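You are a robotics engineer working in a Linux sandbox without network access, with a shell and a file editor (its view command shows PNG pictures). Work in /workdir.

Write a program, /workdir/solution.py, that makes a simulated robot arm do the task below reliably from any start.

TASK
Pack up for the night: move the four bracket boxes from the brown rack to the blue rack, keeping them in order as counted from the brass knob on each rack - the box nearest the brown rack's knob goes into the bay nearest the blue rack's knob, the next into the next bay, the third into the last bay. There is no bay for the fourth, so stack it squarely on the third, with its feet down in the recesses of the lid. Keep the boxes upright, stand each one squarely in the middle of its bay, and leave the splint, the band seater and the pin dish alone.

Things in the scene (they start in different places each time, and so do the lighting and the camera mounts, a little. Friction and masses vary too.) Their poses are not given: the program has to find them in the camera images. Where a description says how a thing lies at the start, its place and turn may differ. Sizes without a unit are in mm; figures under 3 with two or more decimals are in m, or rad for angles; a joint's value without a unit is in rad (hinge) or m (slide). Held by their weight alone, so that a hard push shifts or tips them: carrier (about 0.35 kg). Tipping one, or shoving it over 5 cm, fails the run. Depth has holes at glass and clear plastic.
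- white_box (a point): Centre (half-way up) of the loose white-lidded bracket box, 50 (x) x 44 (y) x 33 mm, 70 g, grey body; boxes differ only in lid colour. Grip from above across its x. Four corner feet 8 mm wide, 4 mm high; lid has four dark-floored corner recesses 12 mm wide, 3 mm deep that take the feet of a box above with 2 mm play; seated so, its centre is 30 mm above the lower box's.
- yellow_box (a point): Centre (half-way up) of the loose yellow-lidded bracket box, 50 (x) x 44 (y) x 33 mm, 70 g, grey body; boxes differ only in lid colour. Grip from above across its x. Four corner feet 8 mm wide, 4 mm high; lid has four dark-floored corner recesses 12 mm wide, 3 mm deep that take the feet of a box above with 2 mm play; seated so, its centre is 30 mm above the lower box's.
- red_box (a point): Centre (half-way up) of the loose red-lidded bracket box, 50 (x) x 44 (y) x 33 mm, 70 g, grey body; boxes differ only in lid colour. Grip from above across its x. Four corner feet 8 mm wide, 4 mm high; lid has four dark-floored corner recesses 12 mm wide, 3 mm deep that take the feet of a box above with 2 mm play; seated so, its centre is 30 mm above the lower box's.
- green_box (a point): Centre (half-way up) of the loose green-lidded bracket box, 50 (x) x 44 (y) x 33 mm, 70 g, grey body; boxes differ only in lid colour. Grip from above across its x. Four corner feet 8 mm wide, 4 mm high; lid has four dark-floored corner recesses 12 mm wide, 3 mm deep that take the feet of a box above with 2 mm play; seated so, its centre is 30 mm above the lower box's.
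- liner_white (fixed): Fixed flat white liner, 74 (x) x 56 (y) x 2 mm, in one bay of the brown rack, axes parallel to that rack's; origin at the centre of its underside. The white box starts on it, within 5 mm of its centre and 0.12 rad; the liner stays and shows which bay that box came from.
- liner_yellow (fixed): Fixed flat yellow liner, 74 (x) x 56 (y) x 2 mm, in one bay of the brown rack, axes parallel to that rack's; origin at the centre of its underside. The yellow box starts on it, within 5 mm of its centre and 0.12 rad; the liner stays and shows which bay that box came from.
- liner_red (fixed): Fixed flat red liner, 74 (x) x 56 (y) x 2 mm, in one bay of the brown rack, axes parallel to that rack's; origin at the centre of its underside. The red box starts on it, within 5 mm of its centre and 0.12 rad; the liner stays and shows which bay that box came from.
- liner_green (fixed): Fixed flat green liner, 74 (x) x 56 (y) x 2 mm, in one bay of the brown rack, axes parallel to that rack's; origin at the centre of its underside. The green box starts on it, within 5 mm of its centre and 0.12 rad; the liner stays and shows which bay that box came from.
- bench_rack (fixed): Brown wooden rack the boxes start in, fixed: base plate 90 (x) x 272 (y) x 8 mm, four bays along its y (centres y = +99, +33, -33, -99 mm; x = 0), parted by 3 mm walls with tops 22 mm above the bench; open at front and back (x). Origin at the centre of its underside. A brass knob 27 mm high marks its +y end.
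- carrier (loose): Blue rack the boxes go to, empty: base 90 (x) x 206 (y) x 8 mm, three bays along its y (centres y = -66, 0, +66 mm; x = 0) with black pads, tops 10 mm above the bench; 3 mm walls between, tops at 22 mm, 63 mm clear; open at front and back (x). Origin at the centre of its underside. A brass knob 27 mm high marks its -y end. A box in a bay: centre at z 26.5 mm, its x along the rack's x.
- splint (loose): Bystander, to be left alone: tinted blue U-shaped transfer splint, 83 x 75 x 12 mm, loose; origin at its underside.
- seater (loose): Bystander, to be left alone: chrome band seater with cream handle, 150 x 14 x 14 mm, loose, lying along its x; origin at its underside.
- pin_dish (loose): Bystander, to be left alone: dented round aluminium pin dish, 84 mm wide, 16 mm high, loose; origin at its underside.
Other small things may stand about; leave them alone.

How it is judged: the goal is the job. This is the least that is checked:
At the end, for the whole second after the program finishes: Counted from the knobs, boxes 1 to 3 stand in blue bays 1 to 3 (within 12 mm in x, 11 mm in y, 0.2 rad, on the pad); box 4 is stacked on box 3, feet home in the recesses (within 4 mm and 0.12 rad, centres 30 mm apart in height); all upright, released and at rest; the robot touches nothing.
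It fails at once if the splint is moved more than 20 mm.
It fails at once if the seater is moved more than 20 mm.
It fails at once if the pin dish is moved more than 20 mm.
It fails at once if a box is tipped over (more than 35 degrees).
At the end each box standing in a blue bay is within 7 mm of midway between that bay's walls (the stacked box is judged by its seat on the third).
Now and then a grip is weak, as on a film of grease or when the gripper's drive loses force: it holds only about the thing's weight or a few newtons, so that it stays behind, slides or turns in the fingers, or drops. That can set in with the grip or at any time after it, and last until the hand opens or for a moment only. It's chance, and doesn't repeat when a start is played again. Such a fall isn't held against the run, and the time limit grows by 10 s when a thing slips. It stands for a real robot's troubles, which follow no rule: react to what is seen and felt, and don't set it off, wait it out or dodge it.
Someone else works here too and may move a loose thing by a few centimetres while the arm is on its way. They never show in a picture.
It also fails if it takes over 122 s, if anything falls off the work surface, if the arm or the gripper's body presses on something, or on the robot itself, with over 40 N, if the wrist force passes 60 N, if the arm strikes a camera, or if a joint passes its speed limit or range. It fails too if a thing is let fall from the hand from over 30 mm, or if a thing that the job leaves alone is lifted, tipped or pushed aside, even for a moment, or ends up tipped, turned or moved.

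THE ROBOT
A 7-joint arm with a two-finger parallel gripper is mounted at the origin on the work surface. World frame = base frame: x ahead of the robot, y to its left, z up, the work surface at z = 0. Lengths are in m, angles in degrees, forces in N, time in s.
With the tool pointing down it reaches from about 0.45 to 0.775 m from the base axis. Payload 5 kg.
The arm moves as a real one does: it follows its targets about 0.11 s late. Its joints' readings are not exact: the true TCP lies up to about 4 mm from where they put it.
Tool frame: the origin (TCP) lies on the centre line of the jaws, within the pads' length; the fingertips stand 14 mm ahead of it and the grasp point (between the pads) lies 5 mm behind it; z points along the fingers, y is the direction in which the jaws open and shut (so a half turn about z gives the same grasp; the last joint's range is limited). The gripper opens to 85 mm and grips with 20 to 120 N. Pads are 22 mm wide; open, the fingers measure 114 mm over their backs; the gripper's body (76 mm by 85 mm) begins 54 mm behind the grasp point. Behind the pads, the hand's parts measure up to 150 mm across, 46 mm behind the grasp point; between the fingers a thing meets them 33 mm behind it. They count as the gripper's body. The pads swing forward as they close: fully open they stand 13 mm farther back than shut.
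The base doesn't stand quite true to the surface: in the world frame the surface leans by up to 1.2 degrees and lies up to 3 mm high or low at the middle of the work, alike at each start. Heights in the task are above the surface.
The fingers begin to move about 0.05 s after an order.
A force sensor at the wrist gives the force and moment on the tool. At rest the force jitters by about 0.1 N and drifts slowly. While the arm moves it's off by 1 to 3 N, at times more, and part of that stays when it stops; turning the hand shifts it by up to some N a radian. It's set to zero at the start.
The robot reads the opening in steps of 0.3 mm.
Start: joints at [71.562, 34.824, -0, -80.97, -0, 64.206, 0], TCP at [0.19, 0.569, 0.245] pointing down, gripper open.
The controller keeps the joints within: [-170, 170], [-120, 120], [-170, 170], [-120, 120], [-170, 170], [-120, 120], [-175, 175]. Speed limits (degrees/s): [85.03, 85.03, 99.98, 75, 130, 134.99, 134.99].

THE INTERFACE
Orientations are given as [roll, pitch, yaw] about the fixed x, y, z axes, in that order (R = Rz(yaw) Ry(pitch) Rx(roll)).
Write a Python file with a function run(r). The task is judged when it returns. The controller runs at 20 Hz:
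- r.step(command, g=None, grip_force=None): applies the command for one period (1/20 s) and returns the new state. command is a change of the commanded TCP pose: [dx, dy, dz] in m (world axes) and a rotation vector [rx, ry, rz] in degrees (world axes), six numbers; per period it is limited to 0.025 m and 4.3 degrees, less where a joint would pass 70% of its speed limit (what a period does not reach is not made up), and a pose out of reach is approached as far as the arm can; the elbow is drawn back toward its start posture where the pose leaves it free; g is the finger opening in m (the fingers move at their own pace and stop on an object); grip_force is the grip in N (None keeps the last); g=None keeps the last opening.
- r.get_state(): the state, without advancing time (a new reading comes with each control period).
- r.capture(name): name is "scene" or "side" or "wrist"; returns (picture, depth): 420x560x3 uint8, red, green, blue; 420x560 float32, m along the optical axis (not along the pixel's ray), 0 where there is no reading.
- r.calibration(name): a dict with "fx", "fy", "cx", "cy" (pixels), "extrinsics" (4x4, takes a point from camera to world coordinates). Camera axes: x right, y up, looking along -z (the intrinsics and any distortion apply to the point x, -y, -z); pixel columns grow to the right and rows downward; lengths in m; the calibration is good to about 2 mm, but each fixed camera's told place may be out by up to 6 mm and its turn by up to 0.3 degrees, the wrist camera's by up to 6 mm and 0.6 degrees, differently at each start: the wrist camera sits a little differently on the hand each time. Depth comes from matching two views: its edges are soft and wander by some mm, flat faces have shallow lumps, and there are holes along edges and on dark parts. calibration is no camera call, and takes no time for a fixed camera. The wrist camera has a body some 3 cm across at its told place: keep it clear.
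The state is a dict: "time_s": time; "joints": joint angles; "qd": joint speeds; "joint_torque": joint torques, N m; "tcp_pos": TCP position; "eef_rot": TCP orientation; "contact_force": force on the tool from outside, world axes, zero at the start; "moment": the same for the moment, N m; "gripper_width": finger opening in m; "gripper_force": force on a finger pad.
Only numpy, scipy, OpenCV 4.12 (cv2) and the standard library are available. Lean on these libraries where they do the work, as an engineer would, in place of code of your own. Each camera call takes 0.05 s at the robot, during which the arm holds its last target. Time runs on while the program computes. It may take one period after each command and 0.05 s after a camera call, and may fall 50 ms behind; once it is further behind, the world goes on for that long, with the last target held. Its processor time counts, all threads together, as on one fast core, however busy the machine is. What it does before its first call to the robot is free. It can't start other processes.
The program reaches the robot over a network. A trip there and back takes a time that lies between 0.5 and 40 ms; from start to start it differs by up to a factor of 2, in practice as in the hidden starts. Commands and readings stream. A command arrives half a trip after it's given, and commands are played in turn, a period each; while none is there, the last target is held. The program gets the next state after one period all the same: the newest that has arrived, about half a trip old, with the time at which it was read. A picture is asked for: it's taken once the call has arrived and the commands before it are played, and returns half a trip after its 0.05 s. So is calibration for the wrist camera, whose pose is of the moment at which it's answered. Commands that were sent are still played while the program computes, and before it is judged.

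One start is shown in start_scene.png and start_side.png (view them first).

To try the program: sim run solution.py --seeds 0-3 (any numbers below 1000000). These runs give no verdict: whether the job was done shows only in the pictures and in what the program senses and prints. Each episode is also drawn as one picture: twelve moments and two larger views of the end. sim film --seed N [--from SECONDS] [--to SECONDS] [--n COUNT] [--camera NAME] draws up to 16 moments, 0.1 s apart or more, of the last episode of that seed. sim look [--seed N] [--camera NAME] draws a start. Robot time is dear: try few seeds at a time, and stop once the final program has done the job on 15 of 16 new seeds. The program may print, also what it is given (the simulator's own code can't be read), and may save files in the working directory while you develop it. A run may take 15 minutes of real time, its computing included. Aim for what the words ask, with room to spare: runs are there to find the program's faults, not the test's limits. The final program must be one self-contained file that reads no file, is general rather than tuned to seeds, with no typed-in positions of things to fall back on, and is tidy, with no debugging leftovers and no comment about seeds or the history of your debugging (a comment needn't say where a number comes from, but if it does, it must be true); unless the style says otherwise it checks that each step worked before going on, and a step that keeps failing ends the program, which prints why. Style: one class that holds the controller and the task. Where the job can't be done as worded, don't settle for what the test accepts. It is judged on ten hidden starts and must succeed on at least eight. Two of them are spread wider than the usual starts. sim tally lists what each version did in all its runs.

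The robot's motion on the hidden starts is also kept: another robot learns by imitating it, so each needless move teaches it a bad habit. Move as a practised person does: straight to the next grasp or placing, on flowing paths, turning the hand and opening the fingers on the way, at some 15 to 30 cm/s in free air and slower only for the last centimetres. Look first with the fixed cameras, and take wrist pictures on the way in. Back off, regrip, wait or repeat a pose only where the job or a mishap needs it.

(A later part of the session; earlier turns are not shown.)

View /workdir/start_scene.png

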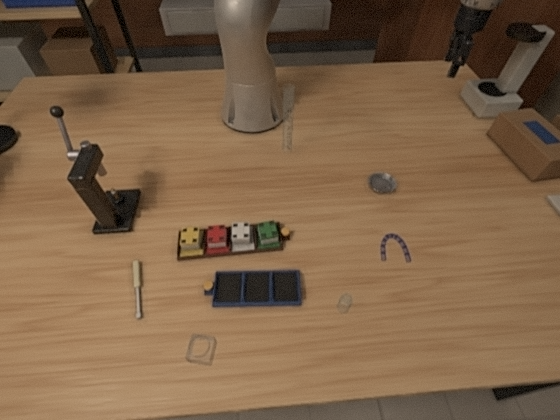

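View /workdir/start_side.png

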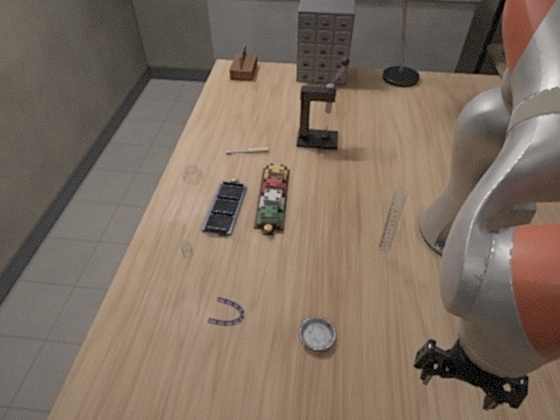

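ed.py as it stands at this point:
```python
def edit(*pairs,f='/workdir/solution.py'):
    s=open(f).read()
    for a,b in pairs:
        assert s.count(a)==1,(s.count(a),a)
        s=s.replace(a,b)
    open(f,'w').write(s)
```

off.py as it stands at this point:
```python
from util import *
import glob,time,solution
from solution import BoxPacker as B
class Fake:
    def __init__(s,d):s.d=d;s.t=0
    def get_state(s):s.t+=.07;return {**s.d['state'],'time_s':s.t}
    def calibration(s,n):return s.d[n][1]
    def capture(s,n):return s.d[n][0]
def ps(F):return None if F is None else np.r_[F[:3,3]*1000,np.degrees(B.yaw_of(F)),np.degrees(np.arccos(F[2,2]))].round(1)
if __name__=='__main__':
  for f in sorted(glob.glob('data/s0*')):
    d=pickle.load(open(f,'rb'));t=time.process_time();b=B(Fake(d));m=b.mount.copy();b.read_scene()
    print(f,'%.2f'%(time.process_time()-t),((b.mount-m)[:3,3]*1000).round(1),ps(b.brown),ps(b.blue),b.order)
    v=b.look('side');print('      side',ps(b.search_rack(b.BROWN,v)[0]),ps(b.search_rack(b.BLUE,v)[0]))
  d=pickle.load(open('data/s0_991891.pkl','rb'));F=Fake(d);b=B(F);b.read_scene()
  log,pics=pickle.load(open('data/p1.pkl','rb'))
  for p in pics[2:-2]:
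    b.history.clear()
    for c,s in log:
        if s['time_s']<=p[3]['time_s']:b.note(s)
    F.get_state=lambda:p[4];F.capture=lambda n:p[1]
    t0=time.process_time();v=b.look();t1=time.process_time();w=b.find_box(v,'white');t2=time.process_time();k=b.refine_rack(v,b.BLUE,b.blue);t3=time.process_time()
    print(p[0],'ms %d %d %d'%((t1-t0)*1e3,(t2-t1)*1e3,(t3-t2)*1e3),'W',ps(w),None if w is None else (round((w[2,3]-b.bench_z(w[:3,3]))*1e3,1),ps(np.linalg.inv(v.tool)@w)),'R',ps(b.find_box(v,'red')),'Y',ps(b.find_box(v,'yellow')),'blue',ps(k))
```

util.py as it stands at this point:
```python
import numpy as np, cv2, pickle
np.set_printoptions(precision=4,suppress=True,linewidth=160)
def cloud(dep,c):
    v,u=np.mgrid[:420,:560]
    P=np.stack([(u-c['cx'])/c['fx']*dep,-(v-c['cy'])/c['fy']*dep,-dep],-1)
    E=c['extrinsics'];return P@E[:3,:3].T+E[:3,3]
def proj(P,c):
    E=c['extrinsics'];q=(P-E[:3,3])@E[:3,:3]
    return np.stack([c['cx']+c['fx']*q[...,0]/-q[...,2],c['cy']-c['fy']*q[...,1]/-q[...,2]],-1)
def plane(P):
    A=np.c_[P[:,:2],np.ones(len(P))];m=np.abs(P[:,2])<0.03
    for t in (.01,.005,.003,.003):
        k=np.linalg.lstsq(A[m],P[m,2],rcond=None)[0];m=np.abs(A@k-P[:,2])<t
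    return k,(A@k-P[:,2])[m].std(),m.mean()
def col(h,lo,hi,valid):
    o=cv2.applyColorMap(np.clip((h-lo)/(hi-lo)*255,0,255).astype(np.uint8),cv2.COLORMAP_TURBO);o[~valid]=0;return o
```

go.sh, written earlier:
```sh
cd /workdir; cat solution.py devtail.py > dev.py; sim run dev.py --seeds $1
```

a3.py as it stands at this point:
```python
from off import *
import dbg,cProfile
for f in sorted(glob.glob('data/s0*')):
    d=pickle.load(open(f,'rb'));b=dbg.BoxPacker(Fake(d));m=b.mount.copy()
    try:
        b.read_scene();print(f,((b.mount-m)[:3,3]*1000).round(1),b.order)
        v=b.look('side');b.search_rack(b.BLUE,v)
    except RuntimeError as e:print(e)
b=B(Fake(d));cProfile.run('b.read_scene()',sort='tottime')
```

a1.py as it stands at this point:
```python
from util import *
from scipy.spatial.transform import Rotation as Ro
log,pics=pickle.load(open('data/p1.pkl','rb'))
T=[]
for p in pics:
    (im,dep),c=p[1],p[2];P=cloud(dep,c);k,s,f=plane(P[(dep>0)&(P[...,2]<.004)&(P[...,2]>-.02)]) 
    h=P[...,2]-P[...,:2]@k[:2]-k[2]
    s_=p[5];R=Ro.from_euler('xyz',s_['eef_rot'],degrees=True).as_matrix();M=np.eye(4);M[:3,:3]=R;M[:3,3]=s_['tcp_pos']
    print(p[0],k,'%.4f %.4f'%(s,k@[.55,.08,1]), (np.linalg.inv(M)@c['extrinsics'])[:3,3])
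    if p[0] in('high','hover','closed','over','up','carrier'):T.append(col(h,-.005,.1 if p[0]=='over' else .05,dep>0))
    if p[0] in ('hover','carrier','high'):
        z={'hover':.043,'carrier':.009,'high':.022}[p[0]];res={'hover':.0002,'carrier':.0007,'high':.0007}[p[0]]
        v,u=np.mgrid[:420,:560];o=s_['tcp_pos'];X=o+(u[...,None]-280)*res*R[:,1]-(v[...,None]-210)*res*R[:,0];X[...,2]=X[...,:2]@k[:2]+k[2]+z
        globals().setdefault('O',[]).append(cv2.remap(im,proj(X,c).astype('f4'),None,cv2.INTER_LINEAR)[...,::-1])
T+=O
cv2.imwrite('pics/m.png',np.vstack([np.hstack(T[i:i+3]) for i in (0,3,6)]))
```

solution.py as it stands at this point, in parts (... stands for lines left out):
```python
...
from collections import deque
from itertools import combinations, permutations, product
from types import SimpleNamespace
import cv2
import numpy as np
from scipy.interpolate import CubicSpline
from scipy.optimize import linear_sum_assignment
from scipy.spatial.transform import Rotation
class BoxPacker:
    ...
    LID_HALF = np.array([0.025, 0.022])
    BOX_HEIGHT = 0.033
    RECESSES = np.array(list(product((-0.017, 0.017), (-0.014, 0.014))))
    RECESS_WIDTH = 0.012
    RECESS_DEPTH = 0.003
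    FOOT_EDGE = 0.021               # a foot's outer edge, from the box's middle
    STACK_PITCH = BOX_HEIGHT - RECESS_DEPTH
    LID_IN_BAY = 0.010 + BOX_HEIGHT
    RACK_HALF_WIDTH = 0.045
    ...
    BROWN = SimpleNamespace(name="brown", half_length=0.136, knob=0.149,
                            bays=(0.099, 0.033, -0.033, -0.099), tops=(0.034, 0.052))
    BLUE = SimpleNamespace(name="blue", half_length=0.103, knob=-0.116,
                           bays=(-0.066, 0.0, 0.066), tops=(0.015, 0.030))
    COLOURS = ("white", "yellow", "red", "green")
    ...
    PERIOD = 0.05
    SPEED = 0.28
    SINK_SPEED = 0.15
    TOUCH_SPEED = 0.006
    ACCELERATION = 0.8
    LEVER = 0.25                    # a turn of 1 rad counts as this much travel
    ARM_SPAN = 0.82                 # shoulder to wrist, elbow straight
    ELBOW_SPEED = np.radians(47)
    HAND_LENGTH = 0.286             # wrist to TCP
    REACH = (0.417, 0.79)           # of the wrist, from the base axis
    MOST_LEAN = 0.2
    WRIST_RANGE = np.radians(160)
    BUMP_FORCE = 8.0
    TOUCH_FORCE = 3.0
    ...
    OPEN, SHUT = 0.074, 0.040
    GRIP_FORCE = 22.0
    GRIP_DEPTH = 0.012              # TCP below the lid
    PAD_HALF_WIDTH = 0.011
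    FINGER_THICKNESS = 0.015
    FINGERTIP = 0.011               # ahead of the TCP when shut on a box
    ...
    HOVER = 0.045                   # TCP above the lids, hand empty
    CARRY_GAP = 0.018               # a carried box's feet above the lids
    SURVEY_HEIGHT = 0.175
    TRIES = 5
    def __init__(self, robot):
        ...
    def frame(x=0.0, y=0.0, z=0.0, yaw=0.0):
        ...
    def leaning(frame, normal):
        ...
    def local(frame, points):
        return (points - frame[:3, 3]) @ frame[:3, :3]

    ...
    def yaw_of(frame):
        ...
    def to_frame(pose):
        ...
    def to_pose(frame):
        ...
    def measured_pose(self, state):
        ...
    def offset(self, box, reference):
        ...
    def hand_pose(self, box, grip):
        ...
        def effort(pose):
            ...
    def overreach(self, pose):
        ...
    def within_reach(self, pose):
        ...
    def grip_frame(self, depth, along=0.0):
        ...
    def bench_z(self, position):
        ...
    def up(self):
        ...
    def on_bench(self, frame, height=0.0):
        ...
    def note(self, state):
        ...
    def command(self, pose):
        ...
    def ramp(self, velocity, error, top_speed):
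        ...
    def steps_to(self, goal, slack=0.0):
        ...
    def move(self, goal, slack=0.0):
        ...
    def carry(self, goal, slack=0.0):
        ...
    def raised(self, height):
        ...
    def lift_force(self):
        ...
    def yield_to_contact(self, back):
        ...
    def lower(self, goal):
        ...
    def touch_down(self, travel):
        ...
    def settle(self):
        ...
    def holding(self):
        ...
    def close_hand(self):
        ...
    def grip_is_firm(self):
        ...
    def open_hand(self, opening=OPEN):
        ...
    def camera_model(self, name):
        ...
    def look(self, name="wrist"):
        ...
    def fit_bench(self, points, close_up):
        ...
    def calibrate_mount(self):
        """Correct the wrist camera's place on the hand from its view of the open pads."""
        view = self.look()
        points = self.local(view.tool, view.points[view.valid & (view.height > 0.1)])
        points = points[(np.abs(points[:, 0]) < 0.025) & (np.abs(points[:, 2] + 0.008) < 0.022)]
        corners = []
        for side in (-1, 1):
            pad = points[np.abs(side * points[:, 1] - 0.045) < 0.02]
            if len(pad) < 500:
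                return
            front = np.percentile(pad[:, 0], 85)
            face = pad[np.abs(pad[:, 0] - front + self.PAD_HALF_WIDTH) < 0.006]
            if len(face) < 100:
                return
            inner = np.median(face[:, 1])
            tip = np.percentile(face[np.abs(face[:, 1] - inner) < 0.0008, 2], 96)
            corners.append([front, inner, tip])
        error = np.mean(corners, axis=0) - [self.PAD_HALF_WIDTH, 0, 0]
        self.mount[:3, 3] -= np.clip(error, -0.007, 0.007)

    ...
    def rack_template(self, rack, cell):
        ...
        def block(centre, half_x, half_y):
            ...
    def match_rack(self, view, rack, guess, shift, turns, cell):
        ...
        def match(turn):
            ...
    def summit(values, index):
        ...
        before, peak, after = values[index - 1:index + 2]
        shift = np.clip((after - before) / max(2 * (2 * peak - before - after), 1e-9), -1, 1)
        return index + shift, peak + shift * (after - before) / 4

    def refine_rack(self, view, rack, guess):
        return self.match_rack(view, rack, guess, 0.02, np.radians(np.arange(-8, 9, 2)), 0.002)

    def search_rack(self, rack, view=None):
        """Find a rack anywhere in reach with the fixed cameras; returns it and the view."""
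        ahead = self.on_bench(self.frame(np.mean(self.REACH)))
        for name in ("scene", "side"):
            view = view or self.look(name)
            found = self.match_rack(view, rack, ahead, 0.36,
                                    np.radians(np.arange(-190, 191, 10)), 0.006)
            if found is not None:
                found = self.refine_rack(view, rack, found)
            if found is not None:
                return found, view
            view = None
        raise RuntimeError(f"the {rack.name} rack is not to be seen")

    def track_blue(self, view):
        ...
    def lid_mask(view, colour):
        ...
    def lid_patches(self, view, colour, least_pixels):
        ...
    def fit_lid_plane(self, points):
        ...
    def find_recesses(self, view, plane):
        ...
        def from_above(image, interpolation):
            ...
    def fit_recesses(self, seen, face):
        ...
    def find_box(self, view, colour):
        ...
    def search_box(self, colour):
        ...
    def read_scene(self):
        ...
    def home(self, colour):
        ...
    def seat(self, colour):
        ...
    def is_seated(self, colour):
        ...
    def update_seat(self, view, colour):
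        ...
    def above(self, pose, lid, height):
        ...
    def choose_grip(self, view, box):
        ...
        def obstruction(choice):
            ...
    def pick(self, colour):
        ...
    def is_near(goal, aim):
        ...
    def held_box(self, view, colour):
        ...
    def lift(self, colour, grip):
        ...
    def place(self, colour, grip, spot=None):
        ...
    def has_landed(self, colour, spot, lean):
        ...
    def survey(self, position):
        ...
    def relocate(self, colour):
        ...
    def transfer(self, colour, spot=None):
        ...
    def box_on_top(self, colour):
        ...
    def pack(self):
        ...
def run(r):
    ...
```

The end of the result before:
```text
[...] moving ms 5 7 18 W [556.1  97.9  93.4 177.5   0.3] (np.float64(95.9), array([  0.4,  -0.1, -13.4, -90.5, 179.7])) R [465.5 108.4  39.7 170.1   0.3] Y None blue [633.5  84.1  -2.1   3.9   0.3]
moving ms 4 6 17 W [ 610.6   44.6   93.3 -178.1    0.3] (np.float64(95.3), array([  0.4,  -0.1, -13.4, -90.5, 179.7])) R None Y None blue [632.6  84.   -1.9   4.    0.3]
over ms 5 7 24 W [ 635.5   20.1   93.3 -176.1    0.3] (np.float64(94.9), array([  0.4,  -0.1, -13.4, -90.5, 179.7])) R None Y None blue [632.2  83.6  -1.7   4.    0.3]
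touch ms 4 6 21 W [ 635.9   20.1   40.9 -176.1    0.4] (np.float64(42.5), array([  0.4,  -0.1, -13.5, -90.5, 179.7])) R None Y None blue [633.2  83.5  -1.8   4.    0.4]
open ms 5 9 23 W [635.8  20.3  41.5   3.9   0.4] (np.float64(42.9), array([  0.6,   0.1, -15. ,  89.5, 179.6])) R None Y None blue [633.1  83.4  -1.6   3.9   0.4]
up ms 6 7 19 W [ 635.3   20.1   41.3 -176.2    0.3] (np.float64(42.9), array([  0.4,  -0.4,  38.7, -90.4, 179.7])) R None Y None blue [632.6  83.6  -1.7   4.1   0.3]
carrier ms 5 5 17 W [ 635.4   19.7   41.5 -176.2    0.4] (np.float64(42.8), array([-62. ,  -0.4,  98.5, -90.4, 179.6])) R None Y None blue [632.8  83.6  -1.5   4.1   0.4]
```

```bash
cd /workdir; python3 - <<'E'
from ed import edit
edit(('return (points - frame[:3, 3]) @ frame[:3, :3]','return np.einsum("...i,ij->...j", points - frame[:3, 3], frame[:3, :3])'),
('''        error = np.mean(corners, axis=0) - [self.PAD_HALF_WIDTH, 0, 0]
''','''        # The open tips stand 1 mm ahead of the TCP; in depth they end some 3 mm short.
        error = np.mean(corners, axis=0) - [self.PAD_HALF_WIDTH, 0, -0.002]
'''),
('''                found = self.refine_rack(view, rack, found)
            if found is not None:
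                return found, view
''','''                found = self.refine_rack(view, rack, found)
            if found is not None:
                found = self.turn_to_knob(view, rack, found)
            if found is not None:
                return found, view
'''),
('''    def search_rack(''','''    def turn_to_knob(self, view, rack, frame):
        """The rack's frame the right way round, or None if no end clearly has the knob."""
        x, y, _ = self.local(frame, view.points[view.valid & (np.abs(view.height - 0.026) < 0.006)]).T
        here, opposite = (np.sum(np.hypot(x, y - end) < 0.011) for end in (rack.knob, -rack.knob))
        if max(here, opposite) < 2 * min(here, opposite) + 8:
            return None
        return frame if here > opposite else frame @ self.frame(yaw=np.pi)

    def search_rack('''))
E
python3 off.py | head -18 | cut -c1-170
sed 's/^        if max(here, opp/        print(here,opposite,end="; ")\n&/' solution.py > dbg.py; sed -i 's/;b.search_rack(b.BLUE,v)/;b.search_rack(b.BROWN,v)&/;/cProfile.run/d' a3.py; python3 a3.py; bash go.sh 0-1
```

```text
data/s0_1007249.pkl 0.68 [-1.6 -0.1 -4. ] [450.3  92.   -4.9  -7.1   0.7] [ 576.  -118.8   -3.8   -5.8    0.7] ['green', 'red', 'yellow', 'white']
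      side [457.2  92.9  -4.8  -7.3   0.7] [ 583.6 -116.4   -3.7   -6.3    0.7]
data/s0_1010581.pkl 0.65 [-0.8 -0.3  2.8] [665.5  17.6   2.9   1.1   0.6] [530.5  34.1   1.7  -6.1   0.6] ['white', 'green', 'yellow', 'red']
      side [668.7  18.9   3.    1.    0.6] [532.7  33.6   1.7  -6.    0.6]
data/s0_1010785.pkl 0.62 [ 4.1 -0.9 -0.3] [490.8 -21.9  -0.1  -6.9   1.1] [702.1  54.2   4.3  -7.9   1.1] ['red', 'white', 'green', 'yellow']
      side [503.  -19.7   0.1  -6.8   1.1] [713.9  53.4   4.5  -7.5   1.1]
data/s0_984684.pkl 0.61 [0.  1.7 1.9] [587.1 145.5   4.9  -5.    0.9] [395.5 163.2   2.    4.6   0.9] ['yellow', 'green', 'white', 'red']
      side [594.1 145.9   5.   -4.5   0.9] [403.7 162.2   2.1   4.9   0.9]
data/s0_991891.pkl 0.62 [ 3.  -2.1  2. ] [456.   77.1  -2.8  -8.9   0.5] [627.8  88.   -1.6   3.6   0.5] ['white', 'red', 'yellow', 'green']
      side [460.3  78.8  -2.8  -8.8   0.5] [632.3  87.1  -1.6   3.7   0.5]
data/s0_993920.pkl 0.56 [-0.1 -1.9  4.6] [572.9  43.    3.8  -1.4   0.7] [709.7  95.3   5.5  -3.    0.7] ['white', 'yellow', 'green', 'red']
      side [573.7  47.2   3.9  -2.    0.7] [711.   96.3   5.5  -2.3   0.7]
data/s0_995545.pkl 0.59 [2.2 4.  1.1] [572.4  19.5   0.3   7.8   0.7] [411.  127.   -1.4  -1.5   0.7] ['yellow', 'white', 'green', 'red']
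      side [572.9  18.7   0.3   7.4   0.7] [411.3 123.4  -1.4  -1.4   0.7]
data/s0_998486.pkl 0.43 [-4.6 -1.5 -1.8] [668.3 -49.6  -0.7  -3.5   1. ] [450.2  91.5  -3.6  -7.3   1. ] ['red', 'green', 'yellow', 'white']
      side [670.5 -41.   -0.6  -3.3   1. ] [451.2  97.2  -3.5  -7.9   1. ]
high ms 14 10 19 W [478.  174.8  41.   -6.    0.4] (np.float64(42.9), array([ 64.7,   2.7,  98.9,  86.5, 179.6])) R [465.5 109.2  40.8 -10.    0.4] Y [455.   39.1  40.7  
moving ms 8 6 19 W [477.9 174.5  41.   -6.1   0.3] (np.float64(42.9), array([ 53.6,   2.6,  89. ,  86.5, 179.7])) R [465.5 109.2  40.8 -10.    0.3] Y [455.   39.   40.6  
27 0; 33 0; data/s0_1007249.pkl [-1.6 -0.1 -4. ] ['green', 'red', 'yellow', 'white']
39 0; 13 0; 34 0; 28 0; data/s0_1010581.pkl [-0.8 -0.3  2.8] ['white', 'green', 'yellow', 'red']
23 2; 17 0; 35 0; 42 0; data/s0_1010785.pkl [ 4.1 -0.9 -0.3] ['red', 'white', 'green', 'yellow']
0 29; 11 0; 41 0; 28 0; data/s0_984684.pkl [0.  1.7 1.9] ['yellow', 'green', 'white', 'red']
2 49; 19 0; 25 0; 49 0; data/s0_991891.pkl [ 3.  -2.1  2. ] ['white', 'red', 'yellow', 'green']
31 0; 13 0; 27 0; 59 0; data/s0_993920.pkl [-0.1 -1.9  4.6] ['white', 'yellow', 'green', 'red']
2 34; 19 0; 41 0; 26 0; data/s0_995545.pkl [2.2 4.  1.1] ['yellow', 'white', 'green', 'red']
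33 0; 21 0; 45 0; 28 0; data/s0_998486.pkl [-4.6 -1.5 -1.8] ['red', 'green', 'yellow', 'white']
1 26; 23 0; seed 0: ran (22.52 s, 0.36 s of it while the program computed)
  peaks (forces smoothed over 0.04 s; joint_speed as a share of its limit): {'wrist_N': 14.81, 'joint_speed': 0.63}
  printed:
    All four boxes are packed.
    log 991891   0.17 read_scene (['white', 'red', 'yellow', 'green'], [456.3, 76.9, -2.7, -8.8, 0.5], [627.8, 87.8, -1.5, 3.7, 0.5])
    white [-0.6 -0.2 -0.3] 0.4 0.0 | red [-0.4 -0.1 -0.2] 0.3 0.0 | yellow [ 1.2  1.3 -0.3] 0.2 0.0 | green [-1.  -0.4  0.2] 0.0 0.0
seed 1: ran (23.14 s, 0.36 s of it while the program computed)
  peaks (forces smoothed over 0.04 s; joint_speed as a share of its limit): {'wrist_N': 18.0, 'joint_speed': 0.6}
  printed:
    All four boxes are packed.
    log 995545   0.15 read_scene (['yellow', 'white', 'green', 'red'], [572.3, 19.3, 0.3, 7.7, 0.7], [411.5, 127.1, -1.3, -1.3, 0.7])
    yellow [-1.4 -0.7 -0.3] 0.2 0.0 | white [-0.9 -1.  -0.2] 0.3 0.0 | green [-2.1  1.1  0.1] 0.3 0.0 | red [ 0.4  0.3 -0.2] 0.2 0.0
seed 0 drawn, picture: /workdir/pics/film_11_0.png
seed 1 drawn, picture: /workdir/pics/film_11_1.png
2 run
```

View /workdir/pics/film_11_1.png

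```bash
cd /workdir; cat data/r_995545.txt | cut -c1-150; cat > plot.py <<'E'
from util import *
import sys
ev=pickle.load(open('data/r_%s.pkl'%sys.argv[1],'rb'))
t0,t1=(float(sys.argv[2]),float(sys.argv[3])) if len(sys.argv)>2 else (0,None)
S=[];pics=[];t=0
for n,a,o,p in ev:
    if n in('step','get_state'):
        if not S or o['time_s']>t:S.append(o)
        t=o['time_s']
    if n=='capture':pics.append((t,a[0],o))
t1=t1 or t
T=np.array([s['time_s'] for s in S]);P=np.array([s['tcp_pos'] for s in S])
v=np.r_[0,np.linalg.norm(np.diff(P,axis=0),axis=1)/np.diff(T)]
W=1680;im=np.full((600,W,3),255,np.uint8)
X=lambda t:((np.asarray(t)-t0)/(t1-t0)*W).astype(int)
for i,(nm,y,lo,hi) in enumerate([('speed 0-.4',v,0,.4),('z 0-.2',P[:,2],0,.2),('Fz -5..25',[s['contact_force'][2] for s in S],-5,25),('w 30-90',[s['gripper_width'] for s in S],.03,.09),('gf 0-30',[s['gripper_force'] for s in S],0,30)]):
    cv2.line(im,(0,i*120+119),(W,i*120+119),(0,0,0));cv2.putText(im,nm,(2,i*120+14),0,.45,(0,0,0))
    cv2.polylines(im,[np.c_[X(T),(i*120+119-np.clip((np.array(y)-lo)/(hi-lo),0,1)*118)].astype(np.int32)],False,(200,0,0))
for k in range(int(t0),int(t1)+1):cv2.putText(im,str(k),(int(X(k)),596),0,.4,(0,0,0))
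pp=[p for p in pics if t0<=p[0]<=t1]
for p in pp:cv2.line(im,(int(X(p[0])),0),(int(X(p[0])),240),(0,180,0))
I=[]
for p in pp[-12:]:
    i=cv2.resize(p[2][0][...,::-1],(420,315),interpolation=cv2.INTER_AREA);cv2.putText(i,'%.2f'%p[0],(4,18),0,.6,(255,255,255),2);I.append(i)
while len(I)%4:I.append(np.zeros((315,420,3),np.uint8))
cv2.imwrite('pics/m.png',np.vstack([im]+[np.hstack(I[i:i+4]) for i in range(0,len(I),4)]))
E
python3 plot.py 995545
```

View /workdir/pics/m.png

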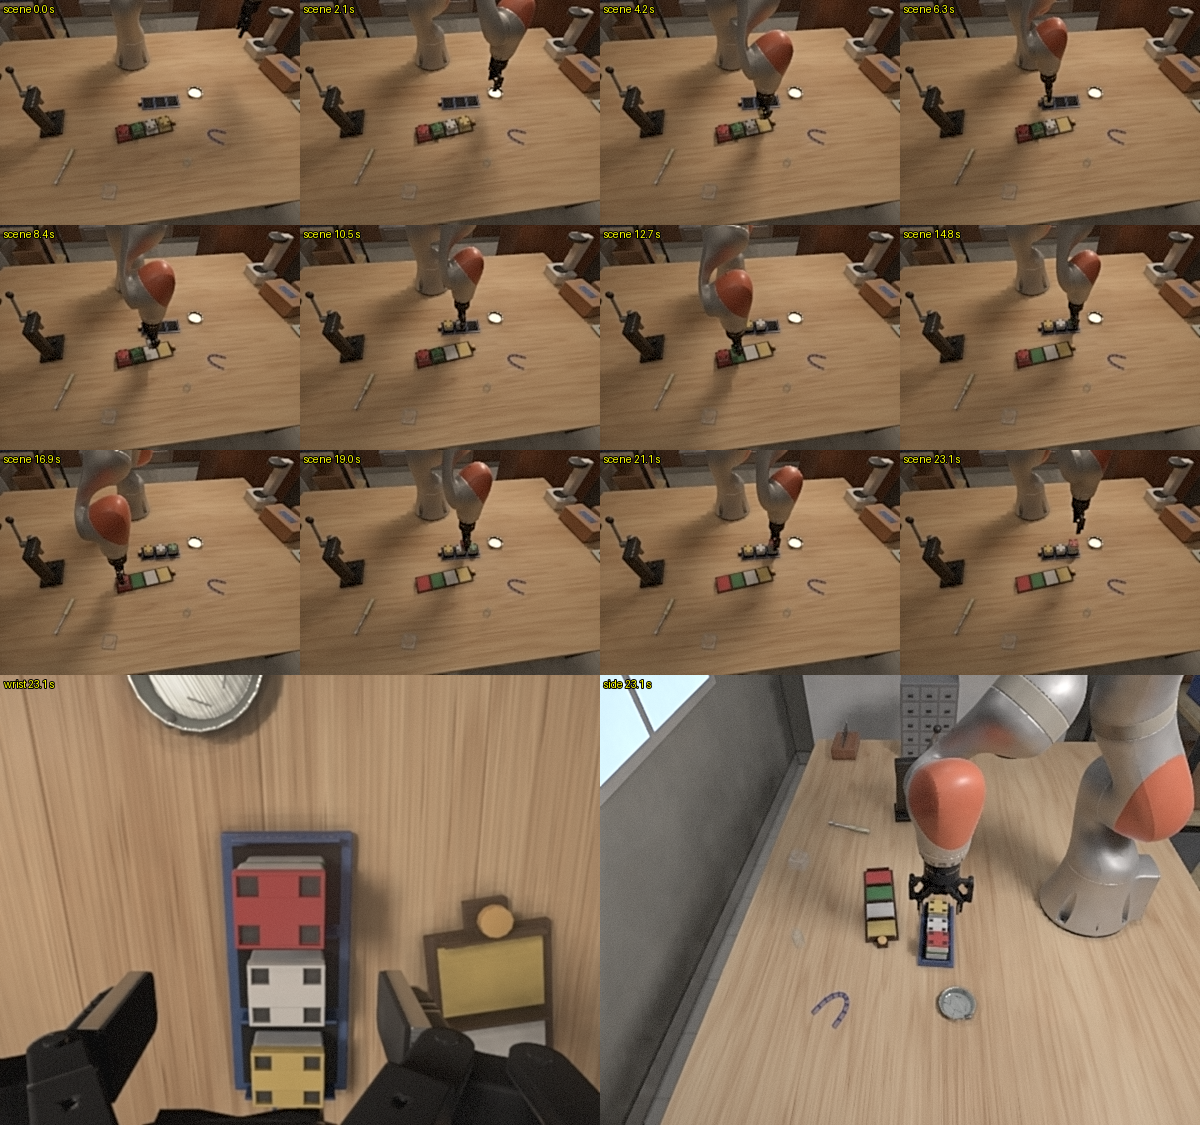

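```text
  0.15 refine_rack [572.3, 19.3, 0.3, 7.7, 0.7]
  0.15 refine_rack [411.5, 127.1, -1.3, -1.3, 0.7]
  0.15 read_scene (['yellow', 'white', 'green', 'red'], [572.3, 19.3, 0.3, 7.7, 0.7], [411.5, 127.1, -1.3, -1.3, 0.7])
  2.80 find_box ('yellow', [557.0, 118.1, 42.7, -170.5, 0.7], [-20.0, 10.5, 51.2, -93.0, 179.8])
  2.80 choose_grip ([0.0, 0.0, -12.0], 0.074)
  3.30 lower (True, [557.1, 118.0, 37.9])
  3.55 close_hand (True, [557.2, 118.1, 30.7])
  3.92 find_box ('yellow', [556.8, 118.2, 65.4, -170.3, 0.7], [0.2, -0.1, -12.1, -90.2, 179.9])
  3.92 lift (np.True_, [557.3, 118.1, 61.7])
  4.74 find_box ('yellow', [435.6, 71.1, 93.5, -178.9, 0.7], [0.1, -0.1, -12.0, -90.5, 179.0])
  4.74 refine_rack [411.0, 125.0, -2.5, -1.3, 0.7]
  5.24 lower (True, [409.5, 58.8, 37.1])
  5.74 touch_down (None, [409.7, 58.8, 28.5])
  5.81 find_box ('yellow', [409.5, 59.0, 40.6, 178.5, 0.7], [0.1, -0.3, -12.1, -90.2, 178.7])
  5.81 refine_rack [411.2, 124.8, -2.4, -1.3, 0.7]
  5.81 is_seated (np.True_, 'yellow [-0.2  0.2 -0.1] 0.2 0.0')
  5.91 place (True, [409.6, 58.9, 28.7])
  6.98 find_box ('white', [569.8, 51.1, 42.5, 14.5, 0.7], [-4.9, 26.0, 46.1, 81.7, 179.8])
  6.98 choose_grip ([0.0, 0.0, -12.0], 0.074)
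  7.53 lower (True, [569.9, 51.1, 36.6])
  7.78 close_hand (True, [569.9, 51.1, 30.6])
  8.15 find_box ('white', [569.4, 51.6, 63.9, -165.2, 0.7], [0.6, -0.1, -12.1, -90.3, 179.9])
  8.15 lift (np.True_, [570.0, 51.1, 60.4])
  9.07 find_box ('white', [432.0, 115.9, 91.8, -178.9, 0.7], [0.6, -0.1, -12.2, -90.3, 179.9])
  9.07 refine_rack [411.3, 124.4, -2.3, -1.2, 0.7]
  9.57 lower (True, [411.5, 123.7, 35.9])
 10.07 touch_down (None, [411.5, 123.8, 28.2])
 10.13 find_box ('white', [411.4, 124.3, 40.8, 178.7, 0.7], [0.5, -0.1, -12.6, -90.2, 180.0])
 10.13 refine_rack [411.9, 125.1, -2.0, -1.3, 0.7]
 10.13 is_seated (np.True_, 'white [-0.5 -0.8 -0.2] 0.0 0.0')
 10.23 place (True, [411.6, 123.8, 28.5])
 11.51 find_box ('green', [578.4, -12.1, 42.5, -167.4, 0.7], [-16.7, 17.9, 46.0, -96.0, 179.7])
 11.51 choose_grip ([0.0, 0.0, -12.0], 0.074)
 12.06 lower (True, [578.5, -12.0, 36.5])
 12.31 close_hand (True, [578.6, -12.1, 30.6])
 12.68 find_box ('green', [578.2, -12.1, 63.9, -167.2, 0.7], [-0.0, -0.1, -12.2, -90.2, 179.9])
 12.68 lift (np.True_, [578.6, -12.1, 60.3])
 13.84 find_box ('green', [433.4, 166.6, 91.4, -179.2, 0.7], [-0.1, -0.1, -12.2, -90.4, 179.9])
 13.84 refine_rack [411.9, 124.7, -2.0, -1.2, 0.7]
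 14.34 lower (True, [413.5, 190.7, 35.8])
 14.84 touch_down (None, [413.7, 190.8, 28.6])
 14.92 find_box ('green', [413.5, 190.7, 40.8, 178.7, 0.7], [-0.1, -0.1, -12.2, -90.3, 179.9])
 14.92 refine_rack [412.9, 125.0, -1.7, -1.0, 0.7]
 14.92 is_seated (np.True_, 'green [-0.6 -0.2 -0.4] 0.3 0.0')
 15.02 place (True, [413.6, 190.8, 28.8])
 16.63 find_box ('red', [582.3, -78.7, 42.5, 2.0, 0.7], [-27.1, 9.2, 46.3, 94.8, 179.7])
 16.63 choose_grip ([0.0, 0.0, -12.0], 0.074)
 17.18 lower (True, [582.4, -78.7, 36.7])
 17.43 close_hand (True, [582.4, -78.7, 30.5])
 17.80 find_box ('red', [582.0, -78.6, 63.8, -177.7, 0.7], [0.1, -0.1, -12.0, -90.3, 179.9])
 17.80 lift (np.True_, [582.4, -78.8, 60.3])
 19.12 find_box ('red', [427.1, 151.7, 96.9, 179.3, 0.7], [0.1, -0.1, -12.1, -90.3, 180.0])
 19.12 find_box ('green', [411.8, 191.9, 40.7, 178.5, 0.7], [40.0, -16.8, 44.0, -89.5, 180.0])
 19.43 lower (True, [412.4, 188.1, 69.6])
 20.77 touch_down (None, [411.7, 191.9, 56.2])
 20.84 find_box ('red', [411.4, 191.9, 70.9, 178.5, 0.7], [0.0, -0.0, -14.8, -90.3, 180.0])
 20.84 is_seated (np.True_, 'red [-0.   0.   0.3] 0.0 0.0')
 20.94 place (True, [411.7, 191.9, 55.6])
 21.76 find_box ('yellow', [409.8, 58.1, 40.3, 178.6, 0.7], [-134.0, 2.2, 128.4, -90.5, 179.4])
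 21.76 find_box ('white', [411.6, 123.8, 40.4, 178.5, 0.7], [-68.3, 1.9, 128.3, -90.4, 179.4])
 21.76 find_box ('green', None, None)
 21.76 find_box ('red', [411.0, 191.6, 70.5, -1.7, 0.7], [-0.5, -0.8, 98.3, 89.9, 179.4])
 21.76 refine_rack [412.5, 124.8, -2.4, -1.1, 0.7]
 21.76 is_seated (np.True_, 'green [-2.1  1.1  0.1] 0.3 0.0')
 21.76 is_seated (np.True_, 'yellow [-1.4 -0.7 -0.3] 0.2 0.0')
 21.76 is_seated (np.True_, 'white [-0.9 -1.  -0.2] 0.3 0.0')
 21.76 is_seated (np.True_, 'red [ 0.4  0.3 -0.2] 0.2 0.0')
```

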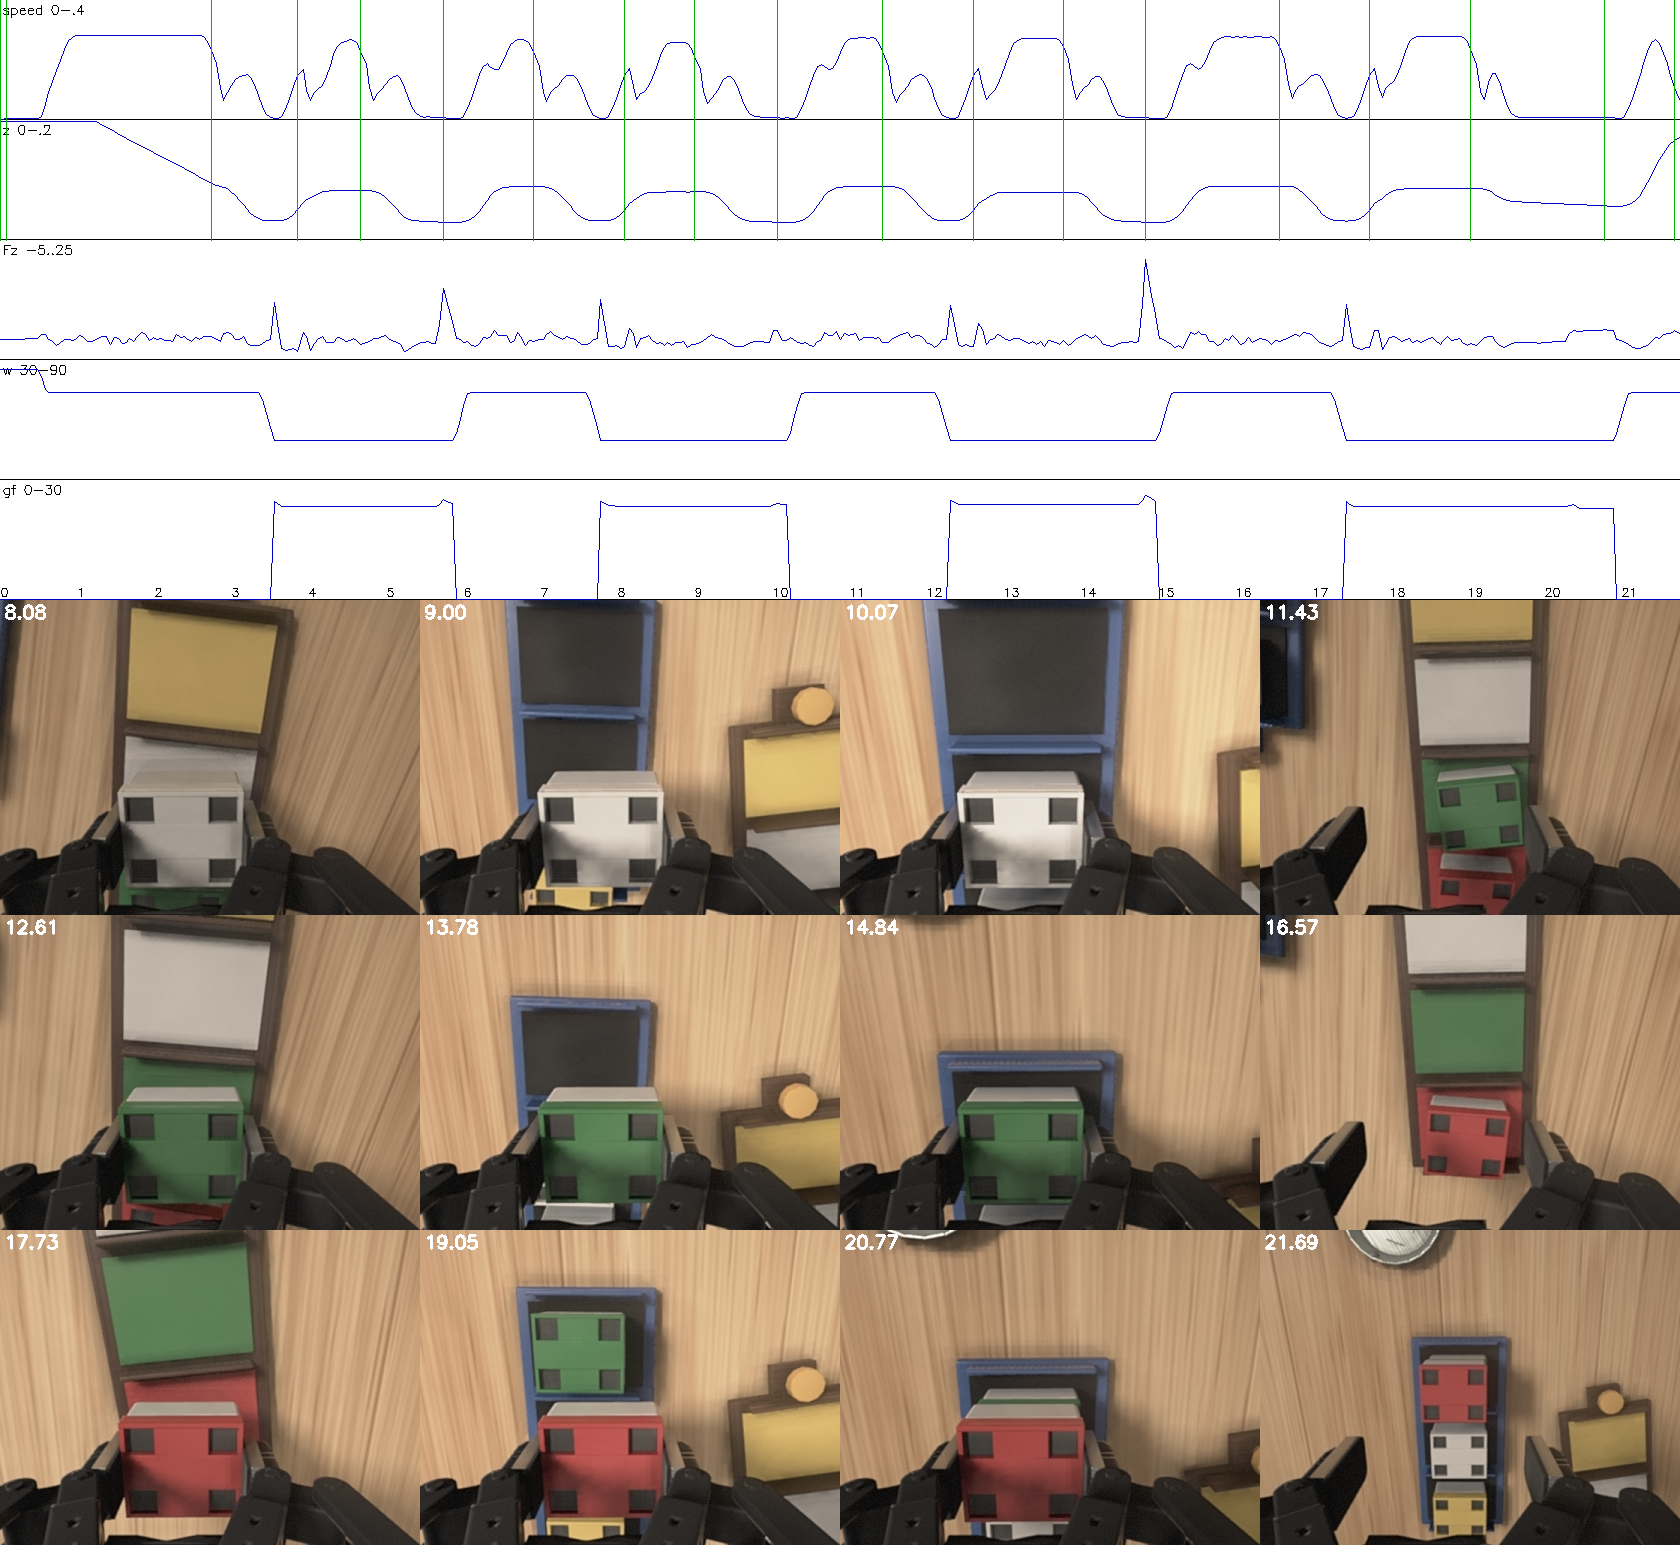

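```bash
cd /workdir; bash go.sh 2-7
```

```text
seed 2: ran (24.99 s, 0.55 s of it while the program computed)
  peaks (forces smoothed over 0.04 s; joint_speed as a share of its limit): {'wrist_N': 11.97, 'joint_speed': 0.63}; upsets: ['carrier was moved 19 mm at 3.1 s']
  printed:
    All four boxes are packed.
    log 1010785   0.15 read_scene (['red', 'white', 'green', 'yellow'], [490.8, -22.2, -0.2, -7.0, 1.1], [702.5, 54.8, 4.3, -7.8, 1.1])
    red [ 0.6 -0.3 -0.3] 0.1 0.0 | white [ 0.7 -0.3 -0.2] 0.1 0.0 | green [ 1.2  1.3 -0.3] 0.1 0.0 | yellow [ 0.6 -0.2  0.1] 0.2 0.0
seed 3: ran (27.2 s, 0.44 s of it while the program computed)
  peaks (forces smoothed over 0.04 s; joint_speed as a share of its limit): {'wrist_N': 21.76, 'joint_speed': 0.63}; upsets: ['carrier was moved 25 mm at 2.2 s']
  printed:
    The white box slips in the fingers.
    All four boxes are packed.
    log 1010581   0.16 read_scene (['white', 'green', 'yellow', 'red'], [665.6, 18.1, 3.0, 1.3, 0.6], [530.5, 33.5, 1.7, -6.2, 0.6])
    white [-0.5 -0.9 -0.4] 0.1 0.0 | green [-0.3 -0.7 -0.4] 0.2 0.0 | yellow [-0.8 -0.7 -0.4] 0.0 0.0 | red [-0.5 -0.4  0. ] 0.1 0.0
seed 4: ran (22.82 s, 0.42 s of it while the program computed)
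  peaks (forces smoothed over 0.04 s; joint_speed as a share of its limit): {'wrist_N': 15.32, 'joint_speed': 0.62}
  printed:
    All four boxes are packed.
    log 1007249   0.13 read_scene (['green', 'red', 'yellow', 'white'], [450.2, 91.4, -4.8, -7.0, 0.7], [576.2, -118.3, -3.8, -5.7, 0.7])
    green [-0.9  2.   0. ] 0.1 2.6 | red [-1.   1.1 -0.4] 0.0 0.0 | yellow [-1.3  1.4 -0.6] 0.2 0.0 | white [0.3 0.5 0.2] 0.1 0.0
seed 5: ran (30.16 s, 0.41 s of it while the program computed)
  peaks (forces smoothed over 0.04 s; joint_speed as a share of its limit): {'wrist_N': 24.51, 'joint_speed': 0.63}
  printed:
    All four boxes are packed.
    log 998486   0.17 read_scene (['red', 'green', 'yellow', 'white'], [667.9, -49.6, -0.7, -3.7, 0.9], [450.0, 92.0, -3.5, -7.3, 0.9])
    red [ 0.1 -1.2 -0.3] 0.2 0.0 | green [-2.  -0.6 -0.2] 0.0 0.0 | yellow [-0.2 -1.2  0.2] 0.0 0.1 | white [-0.  -0.1 -0.3] 0.0 0.1
seed 6: ran (21.95 s, 0.34 s of it while the program computed)
  peaks (forces smoothed over 0.04 s; joint_speed as a share of its limit): {'wrist_N': 12.36, 'joint_speed': 0.63}
  printed:
    All four boxes are packed.
    log 993920   0.15 read_scene (['white', 'yellow', 'green', 'red'], [572.7, 42.9, 3.8, -1.6, 0.6], [709.4, 94.6, 5.5, -2.8, 0.6])
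    white [ 0.4 -0.2 -0.3] 0.1 0.0 | yellow [ 1.5 -0.7 -0.2] 0.3 0.0 | green [-0.7 -0.1 -0.4] 0.0 0.0 | red [0.5 0.5 0.2] 0.1 0.0
seed 7: ran (22.48 s, 0.32 s of it while the program computed)
  peaks (forces smoothed over 0.04 s; joint_speed as a share of its limit): {'wrist_N': 23.78, 'joint_speed': 0.62}
  printed:
    All four boxes are packed.
    log 984684   0.13 read_scene (['yellow', 'green', 'white', 'red'], [587.1, 145.6, 4.9, -5.0, 0.9], [395.1, 164.1, 2.0, 4.9, 0.9])
    yellow [-1.2 -0.8 -0.2] 1.1 0.0 | green [-0.2 -0.8 -0.3] 0.2 0.0 | white [-0.7  0.  -0.3] 0.2 0.1 | red [-0.2  0.8  0. ] 0.0 0.1
seed 2 drawn, picture: /workdir/pics/film_17_2.png
seed 3 drawn, picture: /workdir/pics/film_17_3.png
seed 4 drawn, picture: /workdir/pics/film_17_4.png
seed 5 drawn, picture: /workdir/pics/film_17_5.png
seed 6 drawn, picture: /workdir/pics/film_17_6.png
seed 7 drawn, picture: /workdir/pics/film_17_7.png
6 run
```

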